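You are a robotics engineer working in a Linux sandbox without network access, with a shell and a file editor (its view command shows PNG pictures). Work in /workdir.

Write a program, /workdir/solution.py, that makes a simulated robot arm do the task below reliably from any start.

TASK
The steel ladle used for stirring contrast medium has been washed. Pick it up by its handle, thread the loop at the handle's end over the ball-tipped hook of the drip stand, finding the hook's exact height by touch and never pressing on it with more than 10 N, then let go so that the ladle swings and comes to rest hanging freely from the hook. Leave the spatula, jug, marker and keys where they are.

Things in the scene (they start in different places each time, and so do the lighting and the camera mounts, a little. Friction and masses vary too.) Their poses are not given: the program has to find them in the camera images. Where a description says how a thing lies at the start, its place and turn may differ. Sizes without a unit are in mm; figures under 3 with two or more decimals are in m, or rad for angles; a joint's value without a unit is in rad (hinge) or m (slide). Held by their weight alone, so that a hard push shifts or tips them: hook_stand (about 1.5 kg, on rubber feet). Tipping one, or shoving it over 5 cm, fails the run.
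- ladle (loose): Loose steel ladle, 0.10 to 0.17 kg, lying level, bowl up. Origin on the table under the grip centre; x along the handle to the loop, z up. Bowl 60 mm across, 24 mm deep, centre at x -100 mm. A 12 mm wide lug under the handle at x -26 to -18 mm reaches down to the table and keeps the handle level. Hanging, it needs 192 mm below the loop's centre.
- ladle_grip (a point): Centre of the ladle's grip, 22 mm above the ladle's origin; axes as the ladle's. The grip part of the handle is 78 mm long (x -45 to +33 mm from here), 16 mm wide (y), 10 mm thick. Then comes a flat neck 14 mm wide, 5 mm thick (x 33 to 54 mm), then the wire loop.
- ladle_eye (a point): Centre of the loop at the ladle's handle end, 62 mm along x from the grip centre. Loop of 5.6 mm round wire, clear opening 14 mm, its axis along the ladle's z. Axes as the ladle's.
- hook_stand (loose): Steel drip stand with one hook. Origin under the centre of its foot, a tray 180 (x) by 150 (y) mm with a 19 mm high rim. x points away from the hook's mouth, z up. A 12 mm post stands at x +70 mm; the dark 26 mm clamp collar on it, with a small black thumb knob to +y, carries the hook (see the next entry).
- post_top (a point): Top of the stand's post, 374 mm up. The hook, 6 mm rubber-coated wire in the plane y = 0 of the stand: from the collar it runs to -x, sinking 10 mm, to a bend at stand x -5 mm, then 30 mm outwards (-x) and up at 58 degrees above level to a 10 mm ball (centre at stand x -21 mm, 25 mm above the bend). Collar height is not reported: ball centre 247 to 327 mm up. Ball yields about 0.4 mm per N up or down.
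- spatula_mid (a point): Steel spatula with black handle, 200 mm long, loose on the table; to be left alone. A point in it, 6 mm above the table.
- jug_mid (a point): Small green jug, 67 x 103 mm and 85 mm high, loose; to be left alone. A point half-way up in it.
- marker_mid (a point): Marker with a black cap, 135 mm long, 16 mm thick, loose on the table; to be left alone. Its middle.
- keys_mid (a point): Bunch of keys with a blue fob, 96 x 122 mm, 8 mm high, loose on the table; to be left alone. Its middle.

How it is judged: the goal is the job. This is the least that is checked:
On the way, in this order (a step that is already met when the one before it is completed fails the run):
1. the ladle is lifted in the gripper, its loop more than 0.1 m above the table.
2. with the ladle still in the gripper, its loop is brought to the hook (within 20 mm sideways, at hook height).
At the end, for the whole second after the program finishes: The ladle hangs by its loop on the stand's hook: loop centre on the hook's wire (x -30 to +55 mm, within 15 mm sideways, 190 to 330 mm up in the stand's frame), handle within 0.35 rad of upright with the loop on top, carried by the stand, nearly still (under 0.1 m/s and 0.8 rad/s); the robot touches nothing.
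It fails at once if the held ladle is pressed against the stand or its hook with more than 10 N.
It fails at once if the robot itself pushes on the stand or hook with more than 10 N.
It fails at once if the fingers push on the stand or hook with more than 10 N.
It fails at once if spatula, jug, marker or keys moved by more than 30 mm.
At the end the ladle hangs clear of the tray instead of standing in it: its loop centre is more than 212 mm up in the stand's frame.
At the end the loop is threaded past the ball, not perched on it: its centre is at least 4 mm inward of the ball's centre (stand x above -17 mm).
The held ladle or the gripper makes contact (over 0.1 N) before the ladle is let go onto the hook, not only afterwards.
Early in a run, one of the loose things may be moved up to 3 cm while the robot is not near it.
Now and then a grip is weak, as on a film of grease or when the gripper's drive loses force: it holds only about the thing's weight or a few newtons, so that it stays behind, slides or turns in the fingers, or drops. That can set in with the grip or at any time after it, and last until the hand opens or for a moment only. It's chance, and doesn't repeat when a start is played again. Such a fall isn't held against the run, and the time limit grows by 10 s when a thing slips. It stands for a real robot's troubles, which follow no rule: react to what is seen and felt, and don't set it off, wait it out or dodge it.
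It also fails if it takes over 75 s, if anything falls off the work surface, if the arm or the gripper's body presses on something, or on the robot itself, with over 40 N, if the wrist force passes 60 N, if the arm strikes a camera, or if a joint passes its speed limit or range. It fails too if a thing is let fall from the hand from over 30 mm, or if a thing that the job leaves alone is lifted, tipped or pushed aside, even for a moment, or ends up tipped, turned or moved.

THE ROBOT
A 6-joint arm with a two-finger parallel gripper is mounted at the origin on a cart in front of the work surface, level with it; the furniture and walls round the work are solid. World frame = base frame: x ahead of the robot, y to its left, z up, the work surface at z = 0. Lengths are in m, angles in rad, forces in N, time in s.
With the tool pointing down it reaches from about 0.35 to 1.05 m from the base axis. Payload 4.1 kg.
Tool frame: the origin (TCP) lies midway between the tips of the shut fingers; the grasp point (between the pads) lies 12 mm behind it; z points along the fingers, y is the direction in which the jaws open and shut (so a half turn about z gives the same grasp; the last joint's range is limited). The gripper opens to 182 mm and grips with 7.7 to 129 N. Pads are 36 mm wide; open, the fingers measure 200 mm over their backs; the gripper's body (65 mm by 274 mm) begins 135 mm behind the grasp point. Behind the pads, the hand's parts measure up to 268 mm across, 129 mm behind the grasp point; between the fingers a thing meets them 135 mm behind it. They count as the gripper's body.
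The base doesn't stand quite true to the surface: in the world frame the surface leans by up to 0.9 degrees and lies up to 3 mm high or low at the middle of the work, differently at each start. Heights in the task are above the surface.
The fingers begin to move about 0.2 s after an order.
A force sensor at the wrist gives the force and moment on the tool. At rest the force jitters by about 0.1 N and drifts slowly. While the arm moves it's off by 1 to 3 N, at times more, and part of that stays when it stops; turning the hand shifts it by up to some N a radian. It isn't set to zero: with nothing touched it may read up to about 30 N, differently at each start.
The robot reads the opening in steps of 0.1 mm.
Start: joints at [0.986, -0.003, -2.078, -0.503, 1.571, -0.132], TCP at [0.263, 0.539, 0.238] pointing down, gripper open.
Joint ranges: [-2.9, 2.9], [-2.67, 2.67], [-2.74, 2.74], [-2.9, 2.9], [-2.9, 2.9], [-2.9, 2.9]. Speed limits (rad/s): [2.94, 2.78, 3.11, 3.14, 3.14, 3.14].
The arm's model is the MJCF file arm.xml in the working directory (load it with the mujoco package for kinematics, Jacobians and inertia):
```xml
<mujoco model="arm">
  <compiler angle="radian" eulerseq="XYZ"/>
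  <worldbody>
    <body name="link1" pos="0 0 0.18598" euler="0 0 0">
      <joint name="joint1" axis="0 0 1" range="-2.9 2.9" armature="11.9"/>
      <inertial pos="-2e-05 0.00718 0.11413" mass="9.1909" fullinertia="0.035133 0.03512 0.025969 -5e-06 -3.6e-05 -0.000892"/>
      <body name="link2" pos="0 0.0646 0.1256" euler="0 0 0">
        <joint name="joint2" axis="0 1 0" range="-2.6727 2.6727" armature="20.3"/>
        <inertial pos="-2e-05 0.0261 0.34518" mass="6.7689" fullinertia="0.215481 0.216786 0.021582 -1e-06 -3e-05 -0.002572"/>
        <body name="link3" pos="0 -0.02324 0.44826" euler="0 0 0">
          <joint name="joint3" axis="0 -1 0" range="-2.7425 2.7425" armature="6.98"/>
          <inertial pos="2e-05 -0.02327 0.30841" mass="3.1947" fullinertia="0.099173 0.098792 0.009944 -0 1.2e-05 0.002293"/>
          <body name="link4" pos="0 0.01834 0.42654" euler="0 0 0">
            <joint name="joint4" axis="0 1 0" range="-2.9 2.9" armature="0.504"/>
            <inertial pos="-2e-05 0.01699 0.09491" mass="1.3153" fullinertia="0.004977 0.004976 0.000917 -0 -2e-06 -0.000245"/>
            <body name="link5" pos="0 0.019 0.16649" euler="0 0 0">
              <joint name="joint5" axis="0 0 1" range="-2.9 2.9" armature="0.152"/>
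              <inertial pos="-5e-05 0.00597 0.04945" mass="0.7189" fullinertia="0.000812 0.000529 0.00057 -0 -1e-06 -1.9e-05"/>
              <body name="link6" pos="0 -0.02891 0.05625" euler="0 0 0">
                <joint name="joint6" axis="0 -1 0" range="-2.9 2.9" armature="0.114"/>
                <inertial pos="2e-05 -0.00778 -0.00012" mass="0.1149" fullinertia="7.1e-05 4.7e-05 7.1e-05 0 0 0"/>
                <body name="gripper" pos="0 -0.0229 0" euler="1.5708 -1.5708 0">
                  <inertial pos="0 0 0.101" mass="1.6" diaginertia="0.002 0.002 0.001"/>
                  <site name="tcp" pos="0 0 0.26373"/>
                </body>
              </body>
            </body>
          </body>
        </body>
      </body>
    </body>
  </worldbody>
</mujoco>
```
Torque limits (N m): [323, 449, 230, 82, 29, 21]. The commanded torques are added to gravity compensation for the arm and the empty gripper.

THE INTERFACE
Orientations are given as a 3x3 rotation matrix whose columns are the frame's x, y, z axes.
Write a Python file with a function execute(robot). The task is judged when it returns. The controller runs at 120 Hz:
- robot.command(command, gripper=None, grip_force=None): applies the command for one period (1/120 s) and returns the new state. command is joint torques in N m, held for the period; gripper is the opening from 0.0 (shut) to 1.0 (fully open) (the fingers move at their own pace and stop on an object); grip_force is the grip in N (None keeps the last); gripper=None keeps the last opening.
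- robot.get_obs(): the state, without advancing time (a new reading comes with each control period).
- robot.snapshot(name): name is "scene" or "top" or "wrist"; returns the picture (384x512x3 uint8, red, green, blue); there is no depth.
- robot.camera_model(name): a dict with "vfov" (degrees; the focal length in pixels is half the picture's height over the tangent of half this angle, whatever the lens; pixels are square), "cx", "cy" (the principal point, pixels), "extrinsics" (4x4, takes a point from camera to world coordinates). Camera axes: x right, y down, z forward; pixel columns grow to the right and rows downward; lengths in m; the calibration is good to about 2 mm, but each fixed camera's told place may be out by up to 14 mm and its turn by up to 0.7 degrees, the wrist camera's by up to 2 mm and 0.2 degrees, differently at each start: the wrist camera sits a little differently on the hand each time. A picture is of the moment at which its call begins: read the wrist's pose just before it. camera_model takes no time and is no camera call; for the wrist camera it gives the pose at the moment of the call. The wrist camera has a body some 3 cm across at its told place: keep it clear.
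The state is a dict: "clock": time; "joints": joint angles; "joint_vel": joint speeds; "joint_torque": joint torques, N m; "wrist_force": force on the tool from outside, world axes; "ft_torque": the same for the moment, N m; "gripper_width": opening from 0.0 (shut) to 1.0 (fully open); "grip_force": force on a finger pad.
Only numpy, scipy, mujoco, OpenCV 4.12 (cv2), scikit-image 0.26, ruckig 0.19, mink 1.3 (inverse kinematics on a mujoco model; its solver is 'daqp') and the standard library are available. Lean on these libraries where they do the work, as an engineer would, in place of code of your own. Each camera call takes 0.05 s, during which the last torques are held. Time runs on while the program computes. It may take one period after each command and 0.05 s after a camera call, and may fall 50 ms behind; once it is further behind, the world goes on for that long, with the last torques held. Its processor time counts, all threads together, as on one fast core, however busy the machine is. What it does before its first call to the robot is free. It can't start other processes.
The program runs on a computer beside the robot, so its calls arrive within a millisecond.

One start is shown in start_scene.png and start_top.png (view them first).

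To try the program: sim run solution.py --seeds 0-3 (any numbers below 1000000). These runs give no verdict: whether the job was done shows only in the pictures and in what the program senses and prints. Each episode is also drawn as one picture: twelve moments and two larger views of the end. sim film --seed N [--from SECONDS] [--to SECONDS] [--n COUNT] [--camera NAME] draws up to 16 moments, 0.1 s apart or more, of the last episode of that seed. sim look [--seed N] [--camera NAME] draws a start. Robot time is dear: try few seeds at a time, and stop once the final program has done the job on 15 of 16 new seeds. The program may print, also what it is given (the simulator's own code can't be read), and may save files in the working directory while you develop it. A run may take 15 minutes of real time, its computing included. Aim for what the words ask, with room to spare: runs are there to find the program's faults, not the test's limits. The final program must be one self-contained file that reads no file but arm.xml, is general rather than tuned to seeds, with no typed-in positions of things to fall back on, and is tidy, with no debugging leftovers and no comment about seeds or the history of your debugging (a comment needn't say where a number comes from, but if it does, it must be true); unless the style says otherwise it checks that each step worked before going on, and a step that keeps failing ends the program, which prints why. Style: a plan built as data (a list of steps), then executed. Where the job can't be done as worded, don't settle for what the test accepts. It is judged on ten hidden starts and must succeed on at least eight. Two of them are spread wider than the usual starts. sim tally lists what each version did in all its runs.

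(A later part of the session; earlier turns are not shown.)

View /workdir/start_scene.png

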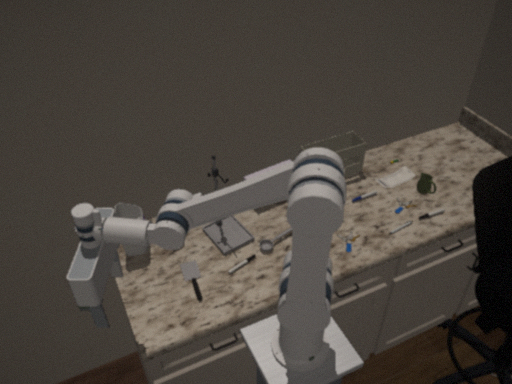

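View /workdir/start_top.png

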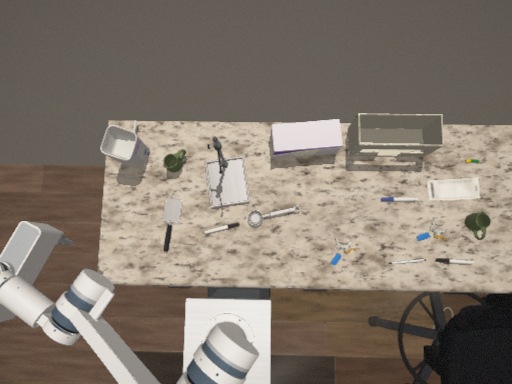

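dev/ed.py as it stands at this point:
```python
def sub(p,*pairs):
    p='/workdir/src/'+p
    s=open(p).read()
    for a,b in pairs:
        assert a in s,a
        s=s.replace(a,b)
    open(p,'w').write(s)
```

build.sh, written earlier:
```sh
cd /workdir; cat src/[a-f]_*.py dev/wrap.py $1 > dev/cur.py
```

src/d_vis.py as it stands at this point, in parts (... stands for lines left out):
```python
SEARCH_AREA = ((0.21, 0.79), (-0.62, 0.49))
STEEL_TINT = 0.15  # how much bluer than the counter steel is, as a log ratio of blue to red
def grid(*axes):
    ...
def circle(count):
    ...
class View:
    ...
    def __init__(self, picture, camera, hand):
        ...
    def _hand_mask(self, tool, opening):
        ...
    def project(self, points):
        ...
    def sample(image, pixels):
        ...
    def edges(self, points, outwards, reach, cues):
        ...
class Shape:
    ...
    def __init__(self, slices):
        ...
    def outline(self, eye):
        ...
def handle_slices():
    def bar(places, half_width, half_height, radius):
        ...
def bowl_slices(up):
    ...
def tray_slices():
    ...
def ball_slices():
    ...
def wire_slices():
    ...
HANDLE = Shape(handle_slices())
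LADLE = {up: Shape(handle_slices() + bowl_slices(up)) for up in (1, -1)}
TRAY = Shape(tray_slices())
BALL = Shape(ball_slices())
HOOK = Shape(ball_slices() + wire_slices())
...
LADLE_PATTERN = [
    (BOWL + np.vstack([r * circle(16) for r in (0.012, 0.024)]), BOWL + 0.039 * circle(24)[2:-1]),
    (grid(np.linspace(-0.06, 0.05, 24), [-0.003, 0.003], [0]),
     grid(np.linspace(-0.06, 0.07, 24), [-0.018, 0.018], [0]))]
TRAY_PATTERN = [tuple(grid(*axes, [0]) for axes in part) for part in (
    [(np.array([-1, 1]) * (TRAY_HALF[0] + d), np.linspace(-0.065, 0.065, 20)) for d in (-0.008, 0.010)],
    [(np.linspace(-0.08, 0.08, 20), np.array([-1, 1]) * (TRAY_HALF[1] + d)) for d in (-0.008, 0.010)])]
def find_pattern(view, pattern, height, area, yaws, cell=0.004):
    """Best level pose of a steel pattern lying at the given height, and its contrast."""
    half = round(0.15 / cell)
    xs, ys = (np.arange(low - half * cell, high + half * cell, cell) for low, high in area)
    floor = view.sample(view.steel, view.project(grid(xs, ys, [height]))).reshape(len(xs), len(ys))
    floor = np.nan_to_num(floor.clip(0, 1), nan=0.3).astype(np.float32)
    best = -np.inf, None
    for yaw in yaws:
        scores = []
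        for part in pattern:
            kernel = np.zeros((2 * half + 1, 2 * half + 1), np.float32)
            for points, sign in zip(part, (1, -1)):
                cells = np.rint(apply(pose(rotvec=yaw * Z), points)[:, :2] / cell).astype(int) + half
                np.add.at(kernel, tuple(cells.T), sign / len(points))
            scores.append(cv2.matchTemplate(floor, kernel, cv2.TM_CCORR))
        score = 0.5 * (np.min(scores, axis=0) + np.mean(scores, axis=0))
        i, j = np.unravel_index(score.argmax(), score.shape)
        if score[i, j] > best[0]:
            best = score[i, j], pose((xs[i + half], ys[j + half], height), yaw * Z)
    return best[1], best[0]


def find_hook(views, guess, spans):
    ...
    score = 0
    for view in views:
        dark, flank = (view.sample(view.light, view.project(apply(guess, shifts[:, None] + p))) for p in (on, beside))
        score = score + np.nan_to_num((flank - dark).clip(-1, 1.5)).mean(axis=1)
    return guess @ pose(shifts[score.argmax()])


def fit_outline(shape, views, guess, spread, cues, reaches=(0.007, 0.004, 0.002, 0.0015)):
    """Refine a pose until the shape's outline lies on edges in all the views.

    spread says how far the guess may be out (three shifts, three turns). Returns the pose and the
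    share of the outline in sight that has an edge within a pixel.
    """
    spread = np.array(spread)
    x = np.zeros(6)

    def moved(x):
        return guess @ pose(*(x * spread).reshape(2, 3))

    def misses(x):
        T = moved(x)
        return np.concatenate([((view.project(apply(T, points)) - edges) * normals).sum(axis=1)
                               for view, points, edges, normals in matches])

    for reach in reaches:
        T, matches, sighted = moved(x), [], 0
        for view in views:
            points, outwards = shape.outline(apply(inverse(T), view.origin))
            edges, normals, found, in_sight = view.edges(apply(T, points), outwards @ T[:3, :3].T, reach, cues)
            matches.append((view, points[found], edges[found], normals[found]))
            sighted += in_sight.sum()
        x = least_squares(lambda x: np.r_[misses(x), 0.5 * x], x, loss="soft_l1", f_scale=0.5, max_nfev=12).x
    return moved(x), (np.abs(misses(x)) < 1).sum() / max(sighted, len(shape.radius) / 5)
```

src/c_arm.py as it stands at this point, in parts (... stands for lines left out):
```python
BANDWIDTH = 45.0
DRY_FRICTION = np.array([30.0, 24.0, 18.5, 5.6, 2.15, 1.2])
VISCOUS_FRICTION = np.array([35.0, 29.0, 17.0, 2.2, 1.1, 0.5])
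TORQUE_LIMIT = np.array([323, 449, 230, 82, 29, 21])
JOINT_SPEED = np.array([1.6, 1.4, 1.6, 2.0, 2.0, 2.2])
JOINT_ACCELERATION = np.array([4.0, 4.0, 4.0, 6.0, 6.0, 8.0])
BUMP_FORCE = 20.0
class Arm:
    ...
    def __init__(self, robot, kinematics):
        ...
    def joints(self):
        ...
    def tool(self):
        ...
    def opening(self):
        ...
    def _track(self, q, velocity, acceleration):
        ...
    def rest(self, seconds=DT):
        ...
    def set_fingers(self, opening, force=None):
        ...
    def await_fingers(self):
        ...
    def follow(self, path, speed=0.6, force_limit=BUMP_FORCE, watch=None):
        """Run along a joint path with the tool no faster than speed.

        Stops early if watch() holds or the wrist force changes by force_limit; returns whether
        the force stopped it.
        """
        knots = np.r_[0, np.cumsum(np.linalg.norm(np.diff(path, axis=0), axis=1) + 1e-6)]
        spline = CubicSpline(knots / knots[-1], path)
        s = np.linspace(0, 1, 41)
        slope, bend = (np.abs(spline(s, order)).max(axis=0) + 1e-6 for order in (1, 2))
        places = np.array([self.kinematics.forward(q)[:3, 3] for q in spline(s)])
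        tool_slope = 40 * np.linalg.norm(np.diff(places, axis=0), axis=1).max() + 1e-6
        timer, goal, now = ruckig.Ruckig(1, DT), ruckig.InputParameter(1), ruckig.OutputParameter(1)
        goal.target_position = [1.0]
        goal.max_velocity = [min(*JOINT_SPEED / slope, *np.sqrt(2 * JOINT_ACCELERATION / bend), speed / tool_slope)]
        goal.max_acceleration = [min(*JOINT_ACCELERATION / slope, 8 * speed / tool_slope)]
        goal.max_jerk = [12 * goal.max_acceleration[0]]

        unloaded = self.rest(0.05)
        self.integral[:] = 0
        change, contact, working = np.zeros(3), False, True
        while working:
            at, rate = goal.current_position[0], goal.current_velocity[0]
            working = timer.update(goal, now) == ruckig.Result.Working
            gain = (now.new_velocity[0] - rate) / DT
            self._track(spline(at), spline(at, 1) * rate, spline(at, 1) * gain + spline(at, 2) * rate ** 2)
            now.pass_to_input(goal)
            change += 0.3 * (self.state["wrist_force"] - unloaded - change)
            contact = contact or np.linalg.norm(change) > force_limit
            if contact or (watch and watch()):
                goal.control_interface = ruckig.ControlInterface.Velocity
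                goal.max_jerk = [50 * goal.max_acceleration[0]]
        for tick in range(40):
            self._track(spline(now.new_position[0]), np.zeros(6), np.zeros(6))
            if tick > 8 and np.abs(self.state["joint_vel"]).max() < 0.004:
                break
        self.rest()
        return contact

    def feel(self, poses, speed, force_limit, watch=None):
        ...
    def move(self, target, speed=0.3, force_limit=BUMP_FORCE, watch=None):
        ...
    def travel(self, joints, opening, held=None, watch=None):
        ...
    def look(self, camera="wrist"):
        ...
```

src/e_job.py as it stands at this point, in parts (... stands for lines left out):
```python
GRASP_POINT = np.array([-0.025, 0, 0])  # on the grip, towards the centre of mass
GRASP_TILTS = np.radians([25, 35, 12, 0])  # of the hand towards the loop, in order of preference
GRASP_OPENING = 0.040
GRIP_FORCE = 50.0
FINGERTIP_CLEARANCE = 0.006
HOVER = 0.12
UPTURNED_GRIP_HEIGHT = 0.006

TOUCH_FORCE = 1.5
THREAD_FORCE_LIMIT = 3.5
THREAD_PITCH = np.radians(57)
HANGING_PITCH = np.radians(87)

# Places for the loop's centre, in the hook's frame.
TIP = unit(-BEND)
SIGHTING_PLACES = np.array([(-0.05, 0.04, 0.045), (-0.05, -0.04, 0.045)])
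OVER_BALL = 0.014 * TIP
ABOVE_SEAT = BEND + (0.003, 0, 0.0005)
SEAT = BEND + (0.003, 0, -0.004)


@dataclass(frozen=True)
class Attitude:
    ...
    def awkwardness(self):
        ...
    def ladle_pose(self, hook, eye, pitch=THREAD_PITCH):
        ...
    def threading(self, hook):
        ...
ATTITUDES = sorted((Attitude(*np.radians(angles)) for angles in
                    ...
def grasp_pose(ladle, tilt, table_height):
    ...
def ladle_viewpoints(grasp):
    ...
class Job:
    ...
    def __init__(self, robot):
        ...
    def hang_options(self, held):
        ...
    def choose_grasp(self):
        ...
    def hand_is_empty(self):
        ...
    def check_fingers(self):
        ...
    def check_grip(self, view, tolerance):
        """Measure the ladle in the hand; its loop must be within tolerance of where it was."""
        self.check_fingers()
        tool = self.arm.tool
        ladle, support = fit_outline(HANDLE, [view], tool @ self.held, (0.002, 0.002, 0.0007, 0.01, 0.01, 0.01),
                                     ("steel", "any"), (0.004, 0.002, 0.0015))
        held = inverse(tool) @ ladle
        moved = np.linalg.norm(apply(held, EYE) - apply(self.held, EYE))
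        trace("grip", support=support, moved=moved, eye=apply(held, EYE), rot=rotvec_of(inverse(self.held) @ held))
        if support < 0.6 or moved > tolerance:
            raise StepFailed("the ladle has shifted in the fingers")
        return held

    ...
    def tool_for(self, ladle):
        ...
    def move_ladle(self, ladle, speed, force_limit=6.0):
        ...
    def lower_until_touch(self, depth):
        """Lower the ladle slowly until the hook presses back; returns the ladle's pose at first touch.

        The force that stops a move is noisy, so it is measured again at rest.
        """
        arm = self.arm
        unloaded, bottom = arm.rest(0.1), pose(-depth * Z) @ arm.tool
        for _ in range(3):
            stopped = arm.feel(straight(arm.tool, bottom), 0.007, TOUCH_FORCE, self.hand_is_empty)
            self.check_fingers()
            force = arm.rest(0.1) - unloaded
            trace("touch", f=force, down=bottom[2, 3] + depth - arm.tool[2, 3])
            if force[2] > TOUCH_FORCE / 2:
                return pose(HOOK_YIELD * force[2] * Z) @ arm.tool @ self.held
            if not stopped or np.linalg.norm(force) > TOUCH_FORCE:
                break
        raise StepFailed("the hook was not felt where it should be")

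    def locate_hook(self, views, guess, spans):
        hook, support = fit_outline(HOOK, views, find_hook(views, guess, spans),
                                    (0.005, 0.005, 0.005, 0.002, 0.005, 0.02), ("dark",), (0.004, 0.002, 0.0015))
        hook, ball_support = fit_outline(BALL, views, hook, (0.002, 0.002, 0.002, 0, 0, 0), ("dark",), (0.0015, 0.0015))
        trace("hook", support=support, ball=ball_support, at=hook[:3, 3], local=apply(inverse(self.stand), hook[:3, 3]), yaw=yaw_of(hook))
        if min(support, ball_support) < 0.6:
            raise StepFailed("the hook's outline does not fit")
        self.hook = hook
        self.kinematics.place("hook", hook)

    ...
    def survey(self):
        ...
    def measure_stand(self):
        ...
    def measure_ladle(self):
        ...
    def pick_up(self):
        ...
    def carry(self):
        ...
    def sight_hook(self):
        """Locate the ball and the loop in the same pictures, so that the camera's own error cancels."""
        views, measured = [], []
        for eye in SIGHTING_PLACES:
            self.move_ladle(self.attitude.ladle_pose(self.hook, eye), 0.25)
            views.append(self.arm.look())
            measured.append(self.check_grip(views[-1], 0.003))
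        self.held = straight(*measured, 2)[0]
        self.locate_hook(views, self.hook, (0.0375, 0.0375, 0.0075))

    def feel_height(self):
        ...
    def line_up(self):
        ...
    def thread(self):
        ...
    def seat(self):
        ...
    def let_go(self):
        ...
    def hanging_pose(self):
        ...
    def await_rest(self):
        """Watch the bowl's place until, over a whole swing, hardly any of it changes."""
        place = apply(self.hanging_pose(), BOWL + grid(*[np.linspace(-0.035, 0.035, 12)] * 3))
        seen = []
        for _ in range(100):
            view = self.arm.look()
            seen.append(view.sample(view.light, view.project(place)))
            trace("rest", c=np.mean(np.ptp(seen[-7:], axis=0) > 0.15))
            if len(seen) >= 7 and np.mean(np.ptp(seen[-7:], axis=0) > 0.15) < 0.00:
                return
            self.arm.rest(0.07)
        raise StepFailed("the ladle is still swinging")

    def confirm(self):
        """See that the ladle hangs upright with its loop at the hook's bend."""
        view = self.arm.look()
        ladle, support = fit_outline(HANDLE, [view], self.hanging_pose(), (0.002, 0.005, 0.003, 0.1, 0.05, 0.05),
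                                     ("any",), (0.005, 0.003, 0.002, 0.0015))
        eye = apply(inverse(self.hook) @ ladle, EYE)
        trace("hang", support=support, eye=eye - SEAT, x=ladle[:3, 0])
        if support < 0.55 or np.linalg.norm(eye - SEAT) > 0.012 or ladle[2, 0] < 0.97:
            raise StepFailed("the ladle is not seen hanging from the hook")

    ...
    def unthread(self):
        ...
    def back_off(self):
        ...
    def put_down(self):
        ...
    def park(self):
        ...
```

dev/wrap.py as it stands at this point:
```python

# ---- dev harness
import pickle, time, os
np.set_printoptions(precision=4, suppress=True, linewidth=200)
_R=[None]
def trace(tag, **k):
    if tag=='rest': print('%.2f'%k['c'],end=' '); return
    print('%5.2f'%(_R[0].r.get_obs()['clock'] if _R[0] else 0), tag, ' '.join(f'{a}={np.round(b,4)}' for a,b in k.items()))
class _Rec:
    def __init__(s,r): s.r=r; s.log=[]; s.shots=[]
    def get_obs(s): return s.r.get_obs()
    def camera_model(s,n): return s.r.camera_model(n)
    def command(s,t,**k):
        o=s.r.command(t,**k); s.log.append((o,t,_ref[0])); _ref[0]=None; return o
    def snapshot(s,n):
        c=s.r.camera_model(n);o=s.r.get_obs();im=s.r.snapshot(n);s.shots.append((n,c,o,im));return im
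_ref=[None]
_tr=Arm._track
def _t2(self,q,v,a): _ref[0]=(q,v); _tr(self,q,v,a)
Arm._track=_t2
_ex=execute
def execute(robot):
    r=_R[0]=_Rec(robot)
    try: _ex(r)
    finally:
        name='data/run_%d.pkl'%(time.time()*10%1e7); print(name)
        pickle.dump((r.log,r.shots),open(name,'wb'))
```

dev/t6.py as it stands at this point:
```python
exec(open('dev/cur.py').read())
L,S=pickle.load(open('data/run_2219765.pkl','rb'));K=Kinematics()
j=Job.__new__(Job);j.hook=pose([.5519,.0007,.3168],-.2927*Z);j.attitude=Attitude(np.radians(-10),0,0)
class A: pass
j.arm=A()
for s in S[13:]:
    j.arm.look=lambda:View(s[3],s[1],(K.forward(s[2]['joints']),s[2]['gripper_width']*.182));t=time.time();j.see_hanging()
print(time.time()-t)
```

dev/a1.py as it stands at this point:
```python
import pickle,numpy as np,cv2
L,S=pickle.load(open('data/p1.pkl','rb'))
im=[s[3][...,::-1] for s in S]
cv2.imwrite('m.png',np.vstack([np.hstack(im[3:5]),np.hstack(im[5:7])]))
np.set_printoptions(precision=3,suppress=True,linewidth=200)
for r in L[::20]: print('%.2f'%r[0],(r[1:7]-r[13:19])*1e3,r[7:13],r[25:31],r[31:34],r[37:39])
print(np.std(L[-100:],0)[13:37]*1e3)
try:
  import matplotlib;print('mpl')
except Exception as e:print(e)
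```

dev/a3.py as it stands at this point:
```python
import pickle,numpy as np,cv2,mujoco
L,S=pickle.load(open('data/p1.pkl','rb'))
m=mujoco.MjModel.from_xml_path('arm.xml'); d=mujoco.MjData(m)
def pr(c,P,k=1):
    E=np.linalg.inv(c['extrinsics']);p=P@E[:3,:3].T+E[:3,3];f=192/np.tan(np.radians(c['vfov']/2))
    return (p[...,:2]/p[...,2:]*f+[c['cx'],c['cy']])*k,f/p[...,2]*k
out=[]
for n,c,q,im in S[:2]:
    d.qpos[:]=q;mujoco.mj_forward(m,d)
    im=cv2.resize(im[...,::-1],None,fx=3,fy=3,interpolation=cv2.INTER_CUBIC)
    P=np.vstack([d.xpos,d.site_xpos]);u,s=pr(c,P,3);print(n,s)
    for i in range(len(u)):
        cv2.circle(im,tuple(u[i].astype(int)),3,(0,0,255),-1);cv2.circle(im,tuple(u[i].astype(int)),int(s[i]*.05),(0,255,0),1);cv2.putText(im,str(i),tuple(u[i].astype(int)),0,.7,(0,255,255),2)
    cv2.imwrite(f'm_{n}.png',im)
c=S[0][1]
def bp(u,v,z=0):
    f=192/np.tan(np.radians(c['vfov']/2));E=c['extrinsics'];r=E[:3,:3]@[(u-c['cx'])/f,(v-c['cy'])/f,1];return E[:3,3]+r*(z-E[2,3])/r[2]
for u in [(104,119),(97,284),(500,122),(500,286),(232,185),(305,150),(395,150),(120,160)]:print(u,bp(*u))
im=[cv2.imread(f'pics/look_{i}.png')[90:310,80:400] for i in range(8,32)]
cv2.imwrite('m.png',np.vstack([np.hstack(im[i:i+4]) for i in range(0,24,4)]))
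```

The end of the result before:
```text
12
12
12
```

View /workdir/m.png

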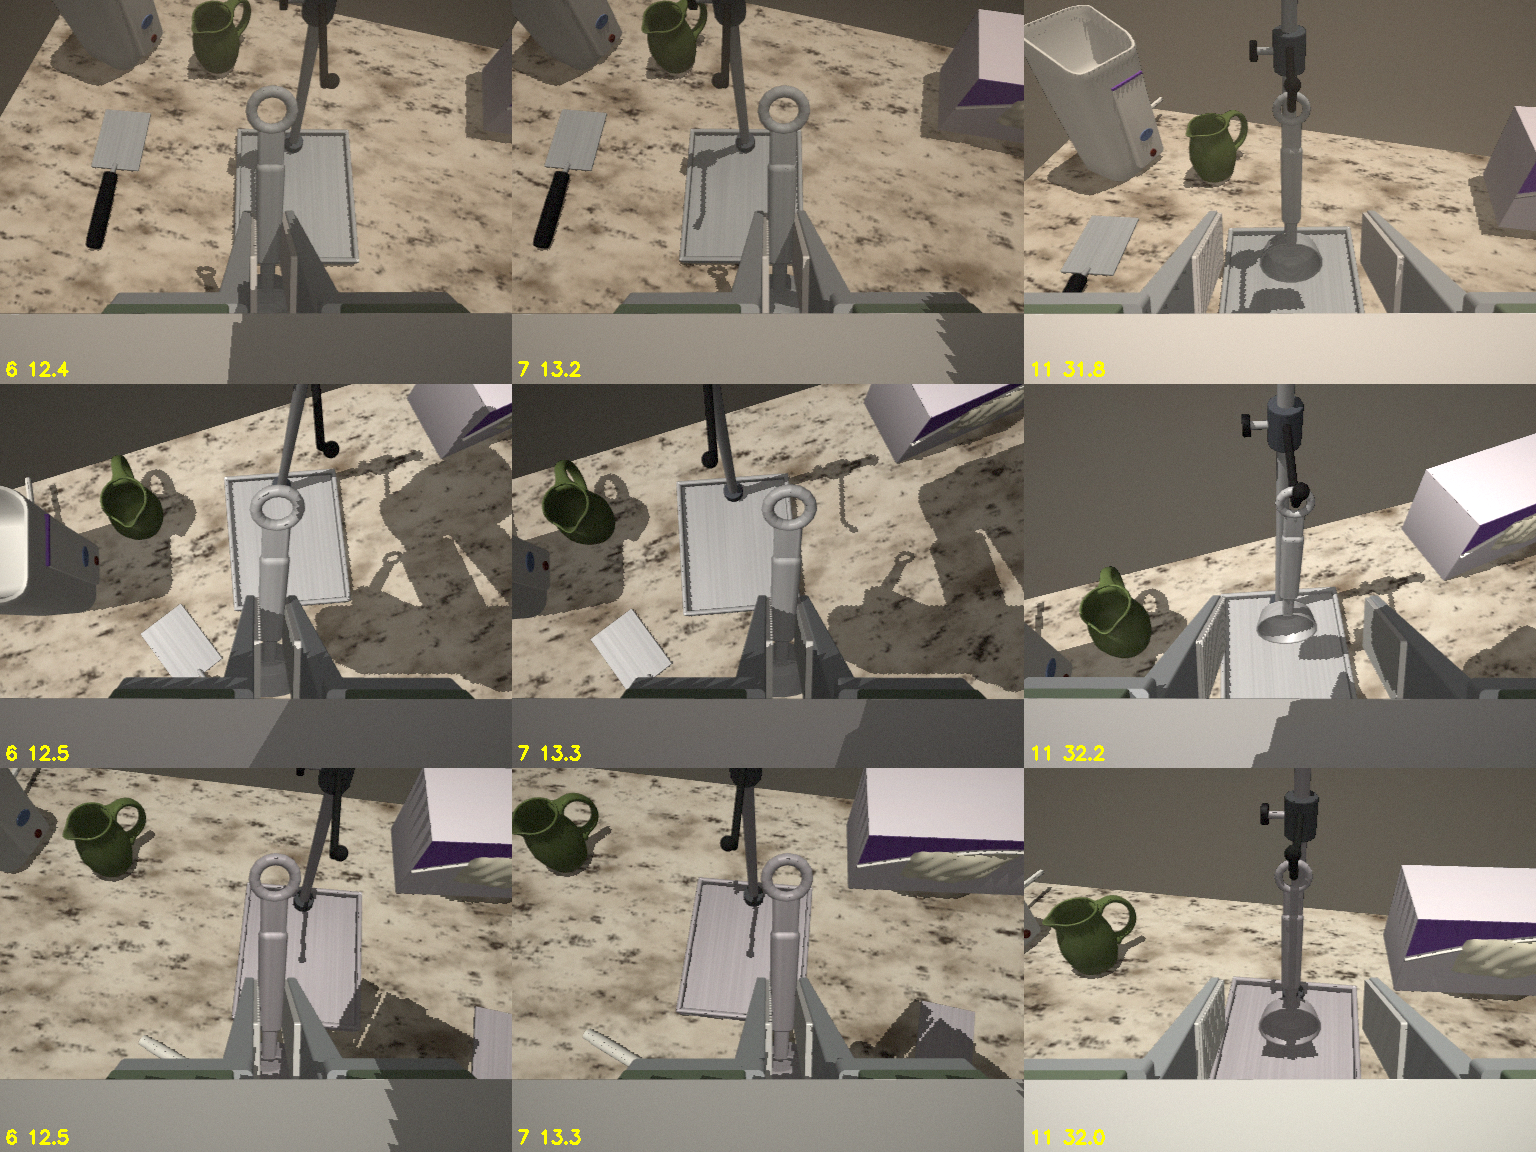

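```bash
cd /workdir; python - <<'E'
import sys;sys.path.insert(0,'/workdir/dev')
from ed import sub
sub('d_vis.py',
('def fit_outline(shape, views, guess, spread, cues, reaches=(0.007, 0.004, 0.002, 0.0015)):','def fit_outline(shape, views, guess, spread, cues, reaches=(0.007, 0.004, 0.002, 0.0015), pivot=0 * X):'),
('(three shifts, three turns). Returns the pose and the\n    share of','(three shifts, three turns about pivot). Returns the\n    pose and the share of'),
('return guess @ pose(*(x * spread).reshape(2, 3))','return guess @ pose(pivot) @ pose(*(x * spread).reshape(2, 3)) @ pose(-pivot)'),
('''    floor = view.sample(view.steel, view.project(grid(xs, ys, [height]))).reshape(len(xs), len(ys))
    floor = np.nan_to_num(floor.clip(0, 1), nan=0.3).astype(np.float32)
''','''    pixels = view.project(grid(xs, ys, [height])).reshape(len(xs), len(ys), 2)
    floor = np.nan_to_num(view.sample(view.steel, pixels).clip(0, 1), nan=0.3).astype(np.float32)
    light = np.nan_to_num(view.sample(view.light, pixels), nan=np.nanmedian(view.light))
    floor[light < cv2.GaussianBlur(light, (0, 0), 0.025 / cell) - 0.6] = 0  # black handles can look bluish
'''))
sub('c_arm.py',('''                goal.max_jerk = [50 * goal.max_acceleration[0]]
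''','''                goal.max_acceleration, goal.max_jerk = [braking], [50 * braking]
'''),('''        goal.max_jerk = [12 * goal.max_acceleration[0]]
''','''        goal.max_jerk = [12 * goal.max_acceleration[0]]
        braking = min(*1.5 * JOINT_ACCELERATION / slope, 30 * speed / tool_slope)
'''))
sub('e_job.py',
('''tool @ self.held, (0.002, 0.002, 0.0007, 0.01, 0.01, 0.01),
                                     ("steel", "any"), (0.004, 0.002, 0.0015))''','''tool @ self.held, (0.002, 0.002, 0, 0, 0, 0.003),
                                     ("steel", "any"), (0.004, 0.002, 0.0015), EYE)'''),
('(-0.05, -0.04, 0.045)])','(-0.05, -0.04, 0.045), (-0.065, 0, 0.04)])'),
('''        views, measured = [], []
''','''        views = []
'''),
('''            measured.append(self.check_grip(views[-1], 0.003))
        self.held = straight(*measured, 2)[0]
''','''        shifted = self.check_grip(views[-1], 0.003)
        if np.linalg.norm(apply(shifted, EYE) - apply(self.held, EYE)) > 0.0005:
            self.held = shifted
'''),
('min(support, ball_support) < 0.6','min(support, ball_support) < 0.45'),
('TOUCH_FORCE = 1.5','TOUCH_FORCE = 1.3'),('0.007, TOUCH_FORCE','0.006, TOUCH_FORCE'),
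('> 0.15) < 0.00:','> 0.15) < 0.03:'),('for _ in range(100):','for _ in range(120):'),
('''(0.002, 0.005, 0.003, 0.1, 0.05, 0.05),
                                     ("any",), (0.005, 0.003, 0.002, 0.0015))''','''(0.002, 0.002, 0, 0.05, 0.02, 0.03),
                                     ("any",), (0.003, 0.002, 0.0015), EYE)'''),
)
s=open('dev/wrap.py').read()
s=s.replace("pickle.dump((r.log,r.shots),","sh=r.shots;keep=[a for i,a in enumerate(sh) if i<2 or i>len(sh)-3 or np.abs(a[2]['joints']-sh[i-2][2]['joints']).max()>1e-3 or np.abs(a[2]['joints']-sh[i-1][2]['joints']).max()>1e-3]\n        pickle.dump((r.log,keep[:70]),")
open('dev/wrap.py','w').write(s)
E
sh dev/build.sh; cat > dev/t8.py <<'E'
exec(open('dev/cur.py').read())
K=Kinematics()
class A: pass
for f,hk,yw,tw,tl in [(2222817,[.5035,.0657,.2732],.2724,0,25),(2223047,[.6252,.0875,.2979],-.2425,-5,35),(2222792,[.5555,-.044,.2547],.0517,5,25),(2219765,[.5519,.0007,.3168],-.2927,-10,25)]:
    L,S=pickle.load(open(f'data/run_{f}.pkl','rb'))
    V=lambda s:View(s[3],s[1],(K.forward(s[2]['joints']),s[2]['gripper_width']*.182))
    j=Job.__new__(Job);j.hook=pose(hk,yw*Z);j.attitude=Attitude(np.radians(tw),0,0);j.arm=A();j.arm.opening=.016
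    l=pose([0,0,.022]);j.held=inverse(grasp_pose(l,np.radians(tl),0))@l
    for i in range(5,11):
        j.arm.tool=K.forward(S[i][2]['joints']);h=j.check_grip(V(S[i]),.01)
        if i==5:j.held=h
    j.arm.look=lambda:V(S[-1])
    for d in (0,.03,-.03):
        j.hook=pose(hk,yw*Z)@pose(d*Y)
        try:j.confirm()
        except StepFailed:pass
c=pickle.load(open('data/p1.pkl','rb'))[1][0][1]
for i in list(range(1,7))+list(range(8,32)):
    v=View(cv2.imread(f'pics/look_{i}.png')[...,::-1],c,None)
    a,t=find_pattern(v,TRAY_PATTERN,TRAY_RIM,SEARCH_AREA,np.radians(range(-90,90,5)))
    b,e=find_pattern(v,LADLE_PATTERN,.022,SEARCH_AREA,np.radians(range(0,360,5)))
    u=v.project(apply(b,[BOWL,EYE])).astype(int);cv2.line(v.steel,u[0],u[1],0,22)
    print(i,'%.2f %.2f %.2f'%(t,e,find_pattern(v,LADLE_PATTERN,.022,SEARCH_AREA,np.radians(range(0,360,5)))[1]),end=' | ')
E
python dev/t8.py
```

```text
 0.00 grip support=0.9242 moved=0.0012 eye=[ 0.08   -0.0012 -0.0466] rot=[-0.     -0.      0.0002]
 0.00 grip support=0.8788 moved=0.0001 eye=[ 0.0801 -0.0012 -0.0466] rot=[-0.      0.      0.0013]
 0.00 grip support=0.6667 moved=0.0001 eye=[ 0.08   -0.0011 -0.0466] rot=[ 0.     -0.      0.0141]
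 0.00 grip support=0.8333 moved=0.0001 eye=[ 0.08   -0.0012 -0.0466] rot=[ 0.     -0.     -0.0002]
 0.00 grip support=0.9091 moved=0.0 eye=[ 0.0801 -0.0012 -0.0466] rot=[-0.      0.      0.0008]
 0.00 grip support=0.8182 moved=0.0001 eye=[ 0.08   -0.0011 -0.0466] rot=[-0.      0.     -0.0019]
 0.00 hang support=0.8372 eye=[-0.0001  0.0001 -0.0018] x=[0.0535 0.011  0.9985]
 0.00 hang support=0.1163 eye=[-0.0001 -0.0002 -0.0024] x=[ 0.0599 -0.0167  0.9981]
 0.00 hang support=0.0581 eye=[0.     0.004  0.0003] x=[0.0295 0.0942 0.9951]
 0.00 grip support=0.9077 moved=0.001 eye=[ 0.0737  0.001  -0.0585] rot=[ 0.      0.     -0.0014]
 0.00 grip support=0.9231 moved=0.0002 eye=[ 0.0736  0.0008 -0.0584] rot=[-0.      0.     -0.0012]
 0.00 grip support=0.9231 moved=0.0002 eye=[ 0.0738  0.0008 -0.0586] rot=[ 0.      0.     -0.0014]
 0.00 grip support=0.8 moved=0.0001 eye=[ 0.0737  0.0009 -0.0586] rot=[-0.      0.     -0.0028]
 0.00 grip support=0.7385 moved=0.0002 eye=[ 0.0737  0.0011 -0.0586] rot=[-0.     0.    -0.008]
 0.00 grip support=0.7231 moved=0.0002 eye=[ 0.0735  0.001  -0.0584] rot=[ 0.      0.     -0.0031]
 0.00 hang support=0.4302 eye=[ 0.      0.001  -0.0003] x=[ 0.0573 -0.0357  0.9977]
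 0.00 hang support=0.0581 eye=[0.0002 0.0042 0.0006] x=[0.063  0.0255 0.9977]
 0.00 hang support=0.0814 eye=[-0.0002 -0.0013 -0.0031] x=[ 0.0455 -0.0334  0.9984]
 0.00 grip support=0.9242 moved=0.0003 eye=[ 0.0801  0.0002 -0.0466] rot=[-0.      0.     -0.0024]
 0.00 grip support=0.9242 moved=0.0001 eye=[ 0.0801  0.0003 -0.0466] rot=[ 0.     -0.      0.0016]
 0.00 grip support=0.8939 moved=0.0002 eye=[ 0.0801  0.0004 -0.0466] rot=[-0.     -0.      0.0004]
 0.00 grip support=0.8788 moved=0.0001 eye=[ 0.0801  0.0003 -0.0466] rot=[ 0.     -0.      0.0016]
 0.00 grip support=0.8636 moved=0.0001 eye=[ 0.0801  0.0003 -0.0466] rot=[ 0.     -0.      0.0013]
 0.00 grip support=0.9394 moved=0.0001 eye=[ 0.0801  0.0003 -0.0466] rot=[-0.      0.      0.0014]
 0.00 hang support=0.7209 eye=[ 0.     -0.0002 -0.0001] x=[0.0555 0.0076 0.9984]
 0.00 hang support=0.0698 eye=[ 0.     -0.0006 -0.0004] x=[0.0501 0.0248 0.9984]
 0.00 hang support=0.0814 eye=[ 0.0001 -0.0019 -0.0004] x=[ 0.0471 -0.0327  0.9984]
 0.00 grip support=0.9697 moved=0.0007 eye=[ 0.08    0.0007 -0.0466] rot=[ 0.     -0.     -0.0011]
 0.00 grip support=0.8485 moved=0.0001 eye=[ 0.08    0.0008 -0.0466] rot=[-0.     -0.     -0.0006]
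 0.00 grip support=0.9091 moved=0.0001 eye=[ 0.08    0.0008 -0.0466] rot=[-0.    -0.    -0.001]
 0.00 grip support=0.7727 moved=0.0001 eye=[ 0.08    0.0008 -0.0466] rot=[-0.     -0.     -0.0008]
 0.00 grip support=0.803 moved=0.0001 eye=[ 0.0799  0.0008 -0.0465] rot=[-0.      0.     -0.0001]
 0.00 grip support=0.697 moved=0.0001 eye=[ 0.08    0.0007 -0.0466] rot=[-0.      0.      0.0002]
 0.00 hang support=0.7093 eye=[-0.      0.0007 -0.0012] x=[ 0.0713 -0.028   0.9971]
 0.00 hang support=0.1163 eye=[-0.0002 -0.0028  0.0003] x=[ 0.0481 -0.046   0.9978]
 0.00 hang support=0.1628 eye=[0.0002 0.0014 0.0007] x=[0.0698 0.0181 0.9974]
1 0.92 0.92 0.52 | 2 0.92 0.96 0.51 | 3 0.90 0.85 0.49 | 4 0.83 0.79 0.45 | 5 0.89 0.86 0.48 | 6 0.83 0.87 0.44 | 8 0.71 0.69 0.37 | 9 0.89 0.88 0.49 | 10 0.83 0.85 0.46 | 11 0.87 0.93 0.50 | 12 0.91 0.95 0.51 | 13 0.89 0.88 0.51 | 14 0.83 0.80 0.45 | 15 0.85 0.87 0.46 | 16 0.90 0.89 0.51 | 17 0.77 0.73 0.46 | 18 0.83 0.87 0.48 | 19 0.92 0.92 0.48 | 20 0.93 0.96 0.54 | 21 0.81 0.77 0.47 | 22 0.91 0.90 0.49 | 23 0.87 0.83 0.50 | 24 0.90 0.92 0.51 | 25 0.91 0.95 0.52 | 26 0.57 0.61 0.38 | 27 0.82 0.79 0.48 | 28 0.89 0.87 0.51 | 29 0.93 0.96 0.57 | 30 0.78 0.79 0.43 | 31 0.93 0.97 0.51 |
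```

```bash
cd /workdir; python - <<'E'
import sys;sys.path.insert(0,'/workdir/dev')
from ed import sub
sub('e_job.py',('(0.002, 0.002, 0, 0, 0, 0.003),','(0.002, 0.002, 0, 0, 0, 0),'),('(0.004, 0.002, 0.0015), EYE)\n        held','(0.004, 0.002, 0.0015))\n        held'),('if support < 0.6 or moved','if support < 0.55 or moved'),('if support < 0.55 or np.lin','if support < 0.33 or np.lin'),
(', eye=apply(held, EYE), rot=rotvec_of(inverse(self.held) @ held))',')'))
s=open('dev/wrap.py').read()
s=s.replace("print('%.2f'%k['c'],end=' '); return","return").replace("    print('%5.2f'","    if not k: print('[%.1f %s]'%(_R[0].r.get_obs()['clock'],tag),end=' '); return\n    if tag=='grip': print('grip %.2f %.1f'%(k['support'],k['moved']*1e3),end=' '); return\n    print('%5.2f'").replace("np.round(b,4)","np.round(np.float64(b),4)")
open('dev/wrap.py','w').write(s)
E
sh dev/build.sh; sim run dev/cur.py --seeds 4-11
```

```text
seed 4: ran (32.23 s, 1.17 s of it while the program computed)
  peaks (forces smoothed over 0.04 s; joint_speed as a share of its limit): {'wrist_N': 4.84, 'joint_speed': 0.7}
  printed:
    [0.0 survey]  0.12 tray contrast=0.9031 at=[0.642 0.048 0.019] yaw=-0.2618
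     0.27 ladle contrast=0.8718 at=[0.41  0.212 0.022] yaw=2.8798
    [0.3 measure_stand]  2.39 stand support=0.9453 at=[ 0.6545  0.0437 -0.0003] rot=[ 0.0001  0.0003 -0.2496]
     2.48 hook support=0.9889 ball=1.0 at=[0.6373 0.0496 0.2962] local=[-0.0182  0.0015  0.2966] yaw=-0.2491
    [2.5 measure_ladle]  5.55 ladle fit up=1.0 support=0.9558 at=[0.4073 0.2257 0.0235] rot=[-0.0008 -0.0049 -0.    ] tilt=0.4363 q=[ 0.5543  0.5536 -1.5359  2.3136 -1.2578  0.767 ]
     5.62 ladle fit up=-1.0 support=0.8717 at=[0.4066 0.226  0.0217] rot=[ 0.0107 -0.0562  0.0003] tilt=0.4363 q=[ 0.5543  0.5536 -1.5359  2.3136 -1.2578  0.767 ]
    [5.6 pick_up]  8.82 closed w=0.0157 f=49.9942
    grip 0.98 0.3 [9.8 carry]  9.88 carry att=[-5. -4. 82.] q=[ 0.2137  0.4683 -1.2831  2.4609 -1.3178 -2.6017]
    [12.2 sight_hook] grip 0.83 0.2 13.73 hook support=0.7576 ball=0.7391 at=[0.6386 0.0492 0.2953] local=[-0.0169  0.0015  0.2956] yaw=-0.2543
    [13.7 feel_height] grip 0.86 0.1 17.07 touch f=[-0.8816  0.3924  1.3937] down=0.0073
    grip 0.88 0.2 ball felt at z = 0.2960 m, seen at 0.2953 m
    [17.6 line_up] grip 0.89 0.2 [18.2 thread] [22.8 seat] 23.93 touch f=[-0.2303 -0.2233  2.0416] down=0.0041
    [23.9 let_go] [25.6 await_rest] [30.8 confirm] 30.80 hang support=0.6279 eye=[ 0.     -0.0003  0.0005] x=[ 0.1492 -0.059   0.987 ]
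    the ladle hangs on the hook
    data/run_2224581.pkl
seed 5: ran (38.14 s, 2.31 s of it while the program computed)
  peaks (forces smoothed over 0.04 s; joint_speed as a share of its limit): {'wrist_N': 5.66, 'joint_speed': 0.62}
  printed:
    [0.0 survey]  0.12 tray contrast=0.8273 at=[ 0.63  -0.028  0.019] yaw=-0.0873
     0.24 ladle contrast=0.8547 at=[0.498 0.124 0.022] yaw=-0.6109
    [0.2 measure_stand]  2.52 stand support=0.9062 at=[ 0.6344 -0.0293 -0.0015] rot=[ 0.0009  0.0003 -0.1287]
     2.59 hook support=0.9556 ball=0.913 at=[ 0.6139 -0.0298  0.2516] local=[-0.0204 -0.0029  0.2531] yaw=-0.123
    [2.6 measure_ladle]  4.62 ladle fit up=1.0 support=0.9336 at=[0.5177 0.1075 0.0224] rot=[ 0.0022  0.0086 -0.    ] tilt=0.4363 q=[-0.0908  0.086  -2.1468 -0.2775  1.7824  0.4787]
     4.69 ladle fit up=-1.0 support=0.4204 at=[0.5062 0.1154 0.0212] rot=[-0.0074 -0.1757 -0.0006] tilt=0.4363 q=[-0.0908  0.086  -2.1468 -0.2775  1.7824  0.4787]
    [4.7 pick_up]  7.91 closed w=0.0157 f=49.9785
    grip 0.94 0.9 [8.9 carry]  9.02 carry att=[15.  4. 82.] q=[-0.2464  0.32   -1.5883  2.2692 -1.7448  2.7497]
    [12.0 sight_hook] grip 0.79 0.1 13.51 hook support=0.7015 ball=0.7826 at=[ 0.6151 -0.0295  0.2506] local=[-0.0193 -0.0024  0.2521] yaw=-0.1213
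    [13.5 feel_height] grip 0.95 0.2 16.76 touch f=[-0.6072 -0.0904  1.6844] down=0.007
    grip 0.86 0.2 ball felt at z = 0.2516 m, seen at 0.2506 m
    [17.3 line_up] grip 0.85 0.2 [17.9 thread] [22.5 seat] 23.62 touch f=[-0.1658 -0.0653  2.0028] down=0.0039
    [23.6 let_go] [25.3 await_rest] [30.6 confirm] 30.62 hang support=0.5349 eye=[-0.0001  0.0007  0.0007] x=[0.3983 0.0677 0.9147]
    confirm failed: the ladle is not seen hanging from the hook
    [30.6 park] [34.8 survey] 35.00 ladle contrast=0.4617 at=[0.602 0.04  0.022] yaw=2.8798
    [35.0 measure_stand] [35.0 measure_ladle] measure_ladle failed: no grasp from which the ladle can be hung
    [35.2 park] [35.6 survey] 35.75 ladle contrast=0.4582 at=[0.602 0.04  0.022] yaw=2.8798
    [35.8 measure_stand] [35.8 measure_ladle] measure_ladle failed: no grasp from which the ladle can be hung
    [35.9 park] [36.3 survey] 36.50 ladle contrast=0.4634 at=[0.602 0.04  0.022] yaw=2.8798
    [36.5 measure_stand] [36.5 measure_ladle] measure_ladle failed: no grasp from which the ladle can be hung
    giving up: measure_ladle failed 3 times
    data/run_2224666.pkl
seed 6: ran (30.99 s, 1.21 s of it while the program computed)
  peaks (forces smoothed over 0.04 s; joint_speed as a share of its limit): {'wrist_N': 4.64, 'joint_speed': 0.56}
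  printed:
    [0.0 survey]  0.12 tray contrast=0.7025 at=[0.574 0.068 0.019] yaw=-0.0873
     0.25 ladle contrast=0.6712 at=[ 0.37  -0.304  0.022] yaw=3.1416
    [0.2 measure_stand]  2.37 stand support=0.8672 at=[0.5777 0.0723 0.0042] rot=[ 0.0003  0.0004 -0.0735]
     2.47 hook support=0.9778 ball=1.0 at=[0.5609 0.0728 0.3305] local=[-0.0169 -0.0006  0.3264] yaw=-0.07
    [2.5 measure_ladle]  6.23 ladle fit up=1.0 support=0.9513 at=[ 0.3527 -0.3029  0.0269] rot=[-0.0055 -0.0074 -0.    ] tilt=0.4363 q=[-1.0659  0.5091 -1.6477  2.3337 -1.9497 -1.0232]
     6.31 ladle fit up=-1.0 support=0.8451 at=[ 0.3522 -0.3028  0.0251] rot=[-0.0076 -0.0544 -0.0002] tilt=0.4363 q=[-1.0659  0.5091 -1.6477  2.3337 -1.9497 -1.0232]
    [6.3 pick_up]  9.53 closed w=0.0157 f=49.9928
    grip 0.94 0.8 [10.6 carry] 10.61 carry att=[-15.   0.  82.] q=[ 0.3134  0.3142 -1.4371  2.5038 -1.2492 -2.5721]
    [12.4 sight_hook] grip 0.89 0.1 14.02 hook support=0.782 ball=0.7826 at=[0.5606 0.0731 0.3294] local=[-0.0173 -0.0004  0.3252] yaw=-0.0717
    [14.0 feel_height] grip 0.92 0.1 17.52 touch f=[-0.979   0.068   1.2599] down=0.0086
    grip 0.97 0.2 ball felt at z = 0.3294 m, seen at 0.3294 m
    [18.1 line_up] grip 0.92 0.1 [18.7 thread] [23.2 seat] 24.54 touch f=[ 0.3071 -0.2606  1.7931] down=0.005
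    [24.5 let_go] [26.2 await_rest] [29.5 confirm] 29.57 hang support=0.686 eye=[0.0001 0.0004 0.0017] x=[-0.0422  0.0204  0.9989]
    the ladle hangs on the hook
    data/run_2224518.pkl
seed 7: ran (31.81 s, 1.35 s of it while the program computed)
  peaks (forces smoothed over 0.04 s; joint_speed as a share of its limit): {'wrist_N': 4.75, 'joint_speed': 0.7}
  printed:
    [0.0 survey]  0.11 tray contrast=0.8902 at=[0.566 0.1   0.019] yaw=-0.1745
     0.23 ladle contrast=0.8555 at=[ 0.406 -0.356  0.022] yaw=-2.8798
    [0.2 measure_stand]  2.30 stand support=0.9375 at=[0.5622 0.1014 0.0036] rot=[ 0.0007 -0.     -0.1633]
     2.38 hook support=1.0 ball=1.0 at=[0.5406 0.1018 0.2762] local=[-0.0214 -0.0029  0.2726] yaw=-0.1582
    [2.4 measure_ladle]  4.66 ladle fit up=1.0 support=0.9469 at=[ 0.4031 -0.3545  0.0195] rot=[-0.0101  0.0158  0.0001] tilt=0.4363 q=[-1.0954  0.0044 -2.5895 -1.1216  1.9966  1.8057]
     4.73 ladle fit up=-1.0 support=0.8805 at=[ 0.4029 -0.3546  0.0178] rot=[-0.0155 -0.0341 -0.0003] tilt=0.4363 q=[-1.0954  0.0044 -2.5895 -1.1216  1.9966  1.8057]
    [4.7 pick_up]  8.03 closed w=0.0157 f=49.9977
    grip 0.94 0.3 [9.1 carry]  9.19 carry att=[-5. -4. 82.] q=[ 0.3665  0.3037 -1.5708  2.35   -1.2882 -2.5452]
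    [12.7 sight_hook] grip 0.80 0.3 14.27 hook support=0.6134 ball=0.4928 at=[0.5662 0.1099 0.2721] local=[0.0025 0.0093 0.2684] yaw=-0.1588
    [14.3 feel_height] grip 0.74 0.0 17.02 touch f=[-0.5966 -0.2856  1.6814] down=0.003
    grip 0.71 0.1 ball felt at z = 0.2752 m, seen at 0.2721 m
    [17.6 line_up] grip 0.70 0.1 [18.2 thread] [22.8 seat] 24.08 touch f=[-0.0122 -0.3757  1.8092] down=0.0049
    [24.1 let_go] [25.7 await_rest] [30.3 confirm] 30.38 hang support=0.6163 eye=[0.0001 0.0009 0.001 ] x=[ 0.0351 -0.0179  0.9992]
    the ladle hangs on the hook
    data/run_2224628.pkl
seed 8: ran (32.2 s, 1.11 s of it while the program computed)
  peaks (forces smoothed over 0.04 s; joint_speed as a share of its limit): {'wrist_N': 6.5, 'joint_speed': 0.52}
  printed:
    [0.0 survey]  0.12 tray contrast=0.8116 at=[0.594 0.064 0.019] yaw=0.1745
     0.28 ladle contrast=0.8777 at=[0.414 0.272 0.022] yaw=1.0472
    [0.3 measure_stand]  2.39 stand support=0.9219 at=[0.5886 0.068  0.0003] rot=[-0.0001  0.0001  0.171 ]
     2.48 hook support=0.9889 ball=1.0 at=[0.5702 0.0654 0.3172] local=[-0.0187  0.0005  0.3169] yaw=0.1733
    [2.5 measure_ladle]  4.76 ladle fit up=1.0 support=0.9558 at=[0.4295 0.2832 0.0226] rot=[-0.0081  0.007   0.    ] tilt=0.4363 q=[ 0.5046  0.1621 -2.0556 -0.267   1.3508 -0.5002]
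     4.83 ladle fit up=-1.0 support=0.4292 at=[0.4232 0.2712 0.0213] rot=[-0.0019 -0.1715 -0.0002] tilt=0.4363 q=[ 0.5046  0.1621 -2.0556 -0.267   1.3508 -0.5002]
    [4.8 pick_up]  8.06 closed w=0.0157 f=49.9999
    grip 0.98 0.3 [9.1 carry]  9.08 carry att=[ 5.  4. 82.] q=[-0.1108  0.175  -1.6108  2.3895 -1.7362  2.7608]
    [12.6 sight_hook] grip 0.80 0.1 14.12 hook support=0.7218 ball=0.6812 at=[0.5712 0.0656 0.3147] local=[-0.0176  0.0005  0.3143] yaw=0.1684
    [14.1 feel_height] grip 0.79 0.0 17.06 touch f=[-0.7573 -0.2291  1.4339] down=0.0053
    grip 0.85 0.1 ball felt at z = 0.3165 m, seen at 0.3147 m
    [17.6 line_up] grip 0.77 0.0 [18.2 thread] [22.8 seat] 24.14 touch f=[-0.2417 -0.0008  1.9799] down=0.0053
    [24.1 let_go] [25.8 await_rest] [30.8 confirm] 30.80 hang support=0.6628 eye=[-0.      0.0004  0.0002] x=[0.0454 0.0192 0.9988]
    the ladle hangs on the hook
    data/run_2225258.pkl
seed 9: ran (34.69 s, 1.87 s of it while the program computed)
  peaks (forces smoothed over 0.04 s; joint_speed as a share of its limit): {'wrist_N': 6.5, 'joint_speed': 0.64}
  printed:
    [0.0 survey]  0.12 tray contrast=0.8892 at=[0.578 0.084 0.019] yaw=0.1745
     0.25 ladle contrast=0.9264 at=[ 0.438 -0.228  0.022] yaw=-0.5236
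    [0.2 measure_stand]  2.35 stand support=0.8984 at=[ 0.5635  0.0797 -0.0013] rot=[-0.      0.0002  0.1661]
     2.44 hook support=0.9667 ball=1.0 at=[0.5456 0.0781 0.304 ] local=[-0.018   0.0014  0.3053] yaw=0.1629
    [2.4 measure_ladle]  4.25 ladle fit up=1.0 support=0.9602 at=[ 0.4098 -0.2154  0.0232] rot=[-0.0106  0.0075  0.    ] tilt=0.4363 q=[-0.6641  0.1527 -2.0403 -0.1896  1.5116 -0.1274]
     4.32 ladle fit up=-1.0 support=0.885 at=[ 0.4105 -0.2159  0.0214] rot=[ 0.0028 -0.0452  0.0001] tilt=0.4363 q=[-0.6641  0.1527 -2.0403 -0.1896  1.5116 -0.1274]
    [4.3 pick_up]  7.58 closed w=0.0157 f=49.9709
    grip 0.98 1.3 [8.6 carry]  8.68 carry att=[10.  0. 82.] q=[-0.1301  0.1482 -1.687   2.3689 -1.8114  2.7367]
    [11.4 sight_hook] grip 0.83 0.2 12.99 hook support=0.6165 ball=0.6232 at=[0.5461 0.0782 0.3026] local=[-0.0175  0.0015  0.3039] yaw=0.1679
    [13.0 feel_height] grip 0.83 0.2 16.29 touch f=[-0.8414  0.0351  1.5242] down=0.0074
    grip 0.83 0.2 ball felt at z = 0.3032 m, seen at 0.3026 m
    [16.8 line_up] grip 0.86 0.2 [17.5 thread] [22.0 seat] 23.32 touch f=[-0.0851 -0.1844  1.8005] down=0.005
    [23.3 let_go] [25.0 await_rest] [27.9 confirm] 27.90 hang support=0.5814 eye=[-0.     -0.     -0.0003] x=[0.2537 0.1064 0.9614]
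    confirm failed: the ladle is not seen hanging from the hook
    [27.9 park] [31.6 survey] 31.77 ladle contrast=0.4957 at=[0.526 0.144 0.022] yaw=-3.0543
    [31.8 measure_stand] [31.8 measure_ladle] measure_ladle failed: no grasp from which the ladle can be hung
    [31.9 park] [32.3 survey] 32.48 ladle contrast=0.4919 at=[0.526 0.144 0.022] yaw=-3.0543
    [32.5 measure_stand] [32.5 measure_ladle] measure_ladle failed: no grasp from which the ladle can be hung
    [32.6 park] [33.0 survey] 33.17 ladle contrast=0.4917 at=[0.526 0.144 0.022] yaw=-3.0543
    [33.2 measure_stand] [33.2 measure_ladle] measure_ladle failed: no grasp from which the ladle can be hung
    giving up: measure_ladle failed 3 times
    data/run_2225186.pkl
seed 10: ran (32.44 s, 1.24 s of it while the program computed)
  peaks (forces smoothed over 0.04 s; joint_speed as a share of its limit): {'wrist_N': 5.06, 'joint_speed': 0.61}
  printed:
    [0.0 survey]  0.12 tray contrast=0.9163 at=[ 0.57  -0.044  0.019] yaw=-0.2618
     0.25 ladle contrast=0.9635 at=[0.374 0.388 0.022] yaw=0.7854
    [0.2 measure_stand]  2.52 stand support=0.9219 at=[ 0.5719 -0.0495  0.0004] rot=[ 0.0007  0.001  -0.2087]
     2.60 hook support=1.0 ball=1.0 at=[ 0.5544 -0.0471  0.2891] local=[-0.0178 -0.0012  0.2887] yaw=-0.2088
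    [2.6 measure_ladle]  4.96 ladle fit up=1.0 support=0.969 at=[0.3719 0.3791 0.0271] rot=[ 0.007   0.0053 -0.    ] tilt=0.4363 q=[ 0.6372  0.2425 -1.9234 -0.163   1.5083 -0.1345]
     5.02 ladle fit up=-1.0 support=0.8451 at=[0.3723 0.3795 0.0252] rot=[-0.003  -0.0437 -0.0001] tilt=0.4363 q=[ 0.6372  0.2425 -1.9234 -0.163   1.5083 -0.1345]
    [5.0 pick_up]  8.28 closed w=0.0157 f=49.9791
    grip 0.98 1.3 [9.3 carry]  9.36 carry att=[15.  4. 82.] q=[-0.2857  0.1705 -1.6811  2.3235 -1.72    2.7896]
    [12.4 sight_hook] grip 0.83 0.1 14.06 hook support=0.837 ball=0.8696 at=[ 0.5414 -0.0375  0.2885] local=[-0.0326  0.0056  0.288 ] yaw=-0.2067
    [14.1 feel_height] grip 0.95 0.0 17.48 touch f=[-0.779  -0.048   1.4874] down=0.0087
    grip 0.89 0.1 ball felt at z = 0.2884 m, seen at 0.2885 m
    [18.0 line_up] grip 0.83 0.1 [18.6 thread] [23.1 seat] 24.46 touch f=[ 0.3741 -0.1408  2.0033] down=0.0049
    [24.5 let_go] [26.1 await_rest] [31.0 confirm] 31.02 hang support=0.7791 eye=[-0.0001  0.0009  0.0005] x=[0.0232 0.0085 0.9997]
    the ladle hangs on the hook
    data/run_2225078.pkl
seed 11: ran (31.11 s, 1.18 s of it while the program computed)
  peaks (forces smoothed over 0.04 s; joint_speed as a share of its limit): {'wrist_N': 7.74, 'joint_speed': 0.64}
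  printed:
    [0.0 survey]  0.12 tray contrast=0.9009 at=[0.582 0.092 0.019] yaw=-0.2618
     0.27 ladle contrast=0.9007 at=[0.426 0.152 0.022] yaw=1.309
    [0.3 measure_stand]  2.34 stand support=0.9375 at=[ 0.5982  0.0947 -0.0026] rot=[-0.0005 -0.0001 -0.2825]
     2.43 hook support=1.0 ball=1.0 at=[0.5771 0.1026 0.2556] local=[-0.0224  0.0015  0.2582] yaw=-0.2854
    [2.4 measure_ladle]  4.72 ladle fit up=1.0 support=0.969 at=[0.4528 0.1332 0.0185] rot=[-0.0273  0.0039  0.0001] tilt=0.6109 q=[ 0.4369  0.1524 -2.1402 -0.2986  1.1161 -0.7728]
     4.78 ladle fit up=-1.0 support=0.8496 at=[0.4533 0.1342 0.0162] rot=[-0.0135 -0.0537 -0.0004] tilt=0.6109 q=[ 0.4369  0.1524 -2.1402 -0.2986  1.1161 -0.7728]
    [4.8 pick_up]  8.05 closed w=0.0157 f=49.9232
    grip 0.97 1.5 [9.1 carry]  9.09 carry att=[ 0.  0. 82.] q=[ 0.3046  0.5306 -1.3158  2.5423 -1.3602 -2.5862]
    [12.2 sight_hook] grip 0.89 0.2 13.74 hook support=0.9561 ball=0.9275 at=[0.5774 0.1036 0.2547] local=[-0.0223  0.0026  0.2574] yaw=-0.2868
    [13.7 feel_height] grip 0.78 0.2 17.23 touch f=[-1.0548  0.2037  1.5906] down=0.0084
    grip 0.77 0.2 ball felt at z = 0.2549 m, seen at 0.2547 m
    [17.8 line_up] grip 0.80 0.1 [18.4 thread] [23.0 seat] 24.32 touch f=[-0.2302  0.0719  1.849 ] down=0.005
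    [24.3 let_go] [26.0 await_rest] [29.6 confirm] 29.68 hang support=0.8256 eye=[ 0.     -0.0002  0.0001] x=[ 0.0413 -0.0124  0.9991]
    the ladle hangs on the hook
    data/run_2225201.pkl
seed 4 drawn, picture: /workdir/pics/film_14_4.png
seed 5 drawn, picture: /workdir/pics/film_14_5.png
seed 6 drawn, picture: /workdir/pics/film_14_6.png
seed 7 drawn, picture: /workdir/pics/film_14_7.png
seed 8 drawn, picture: /workdir/pics/film_14_8.png
seed 9 drawn, picture: /workdir/pics/film_14_9.png
seed 10 drawn, picture: /workdir/pics/film_14_10.png
seed 11 drawn, picture: /workdir/pics/film_14_11.png
8 run
```

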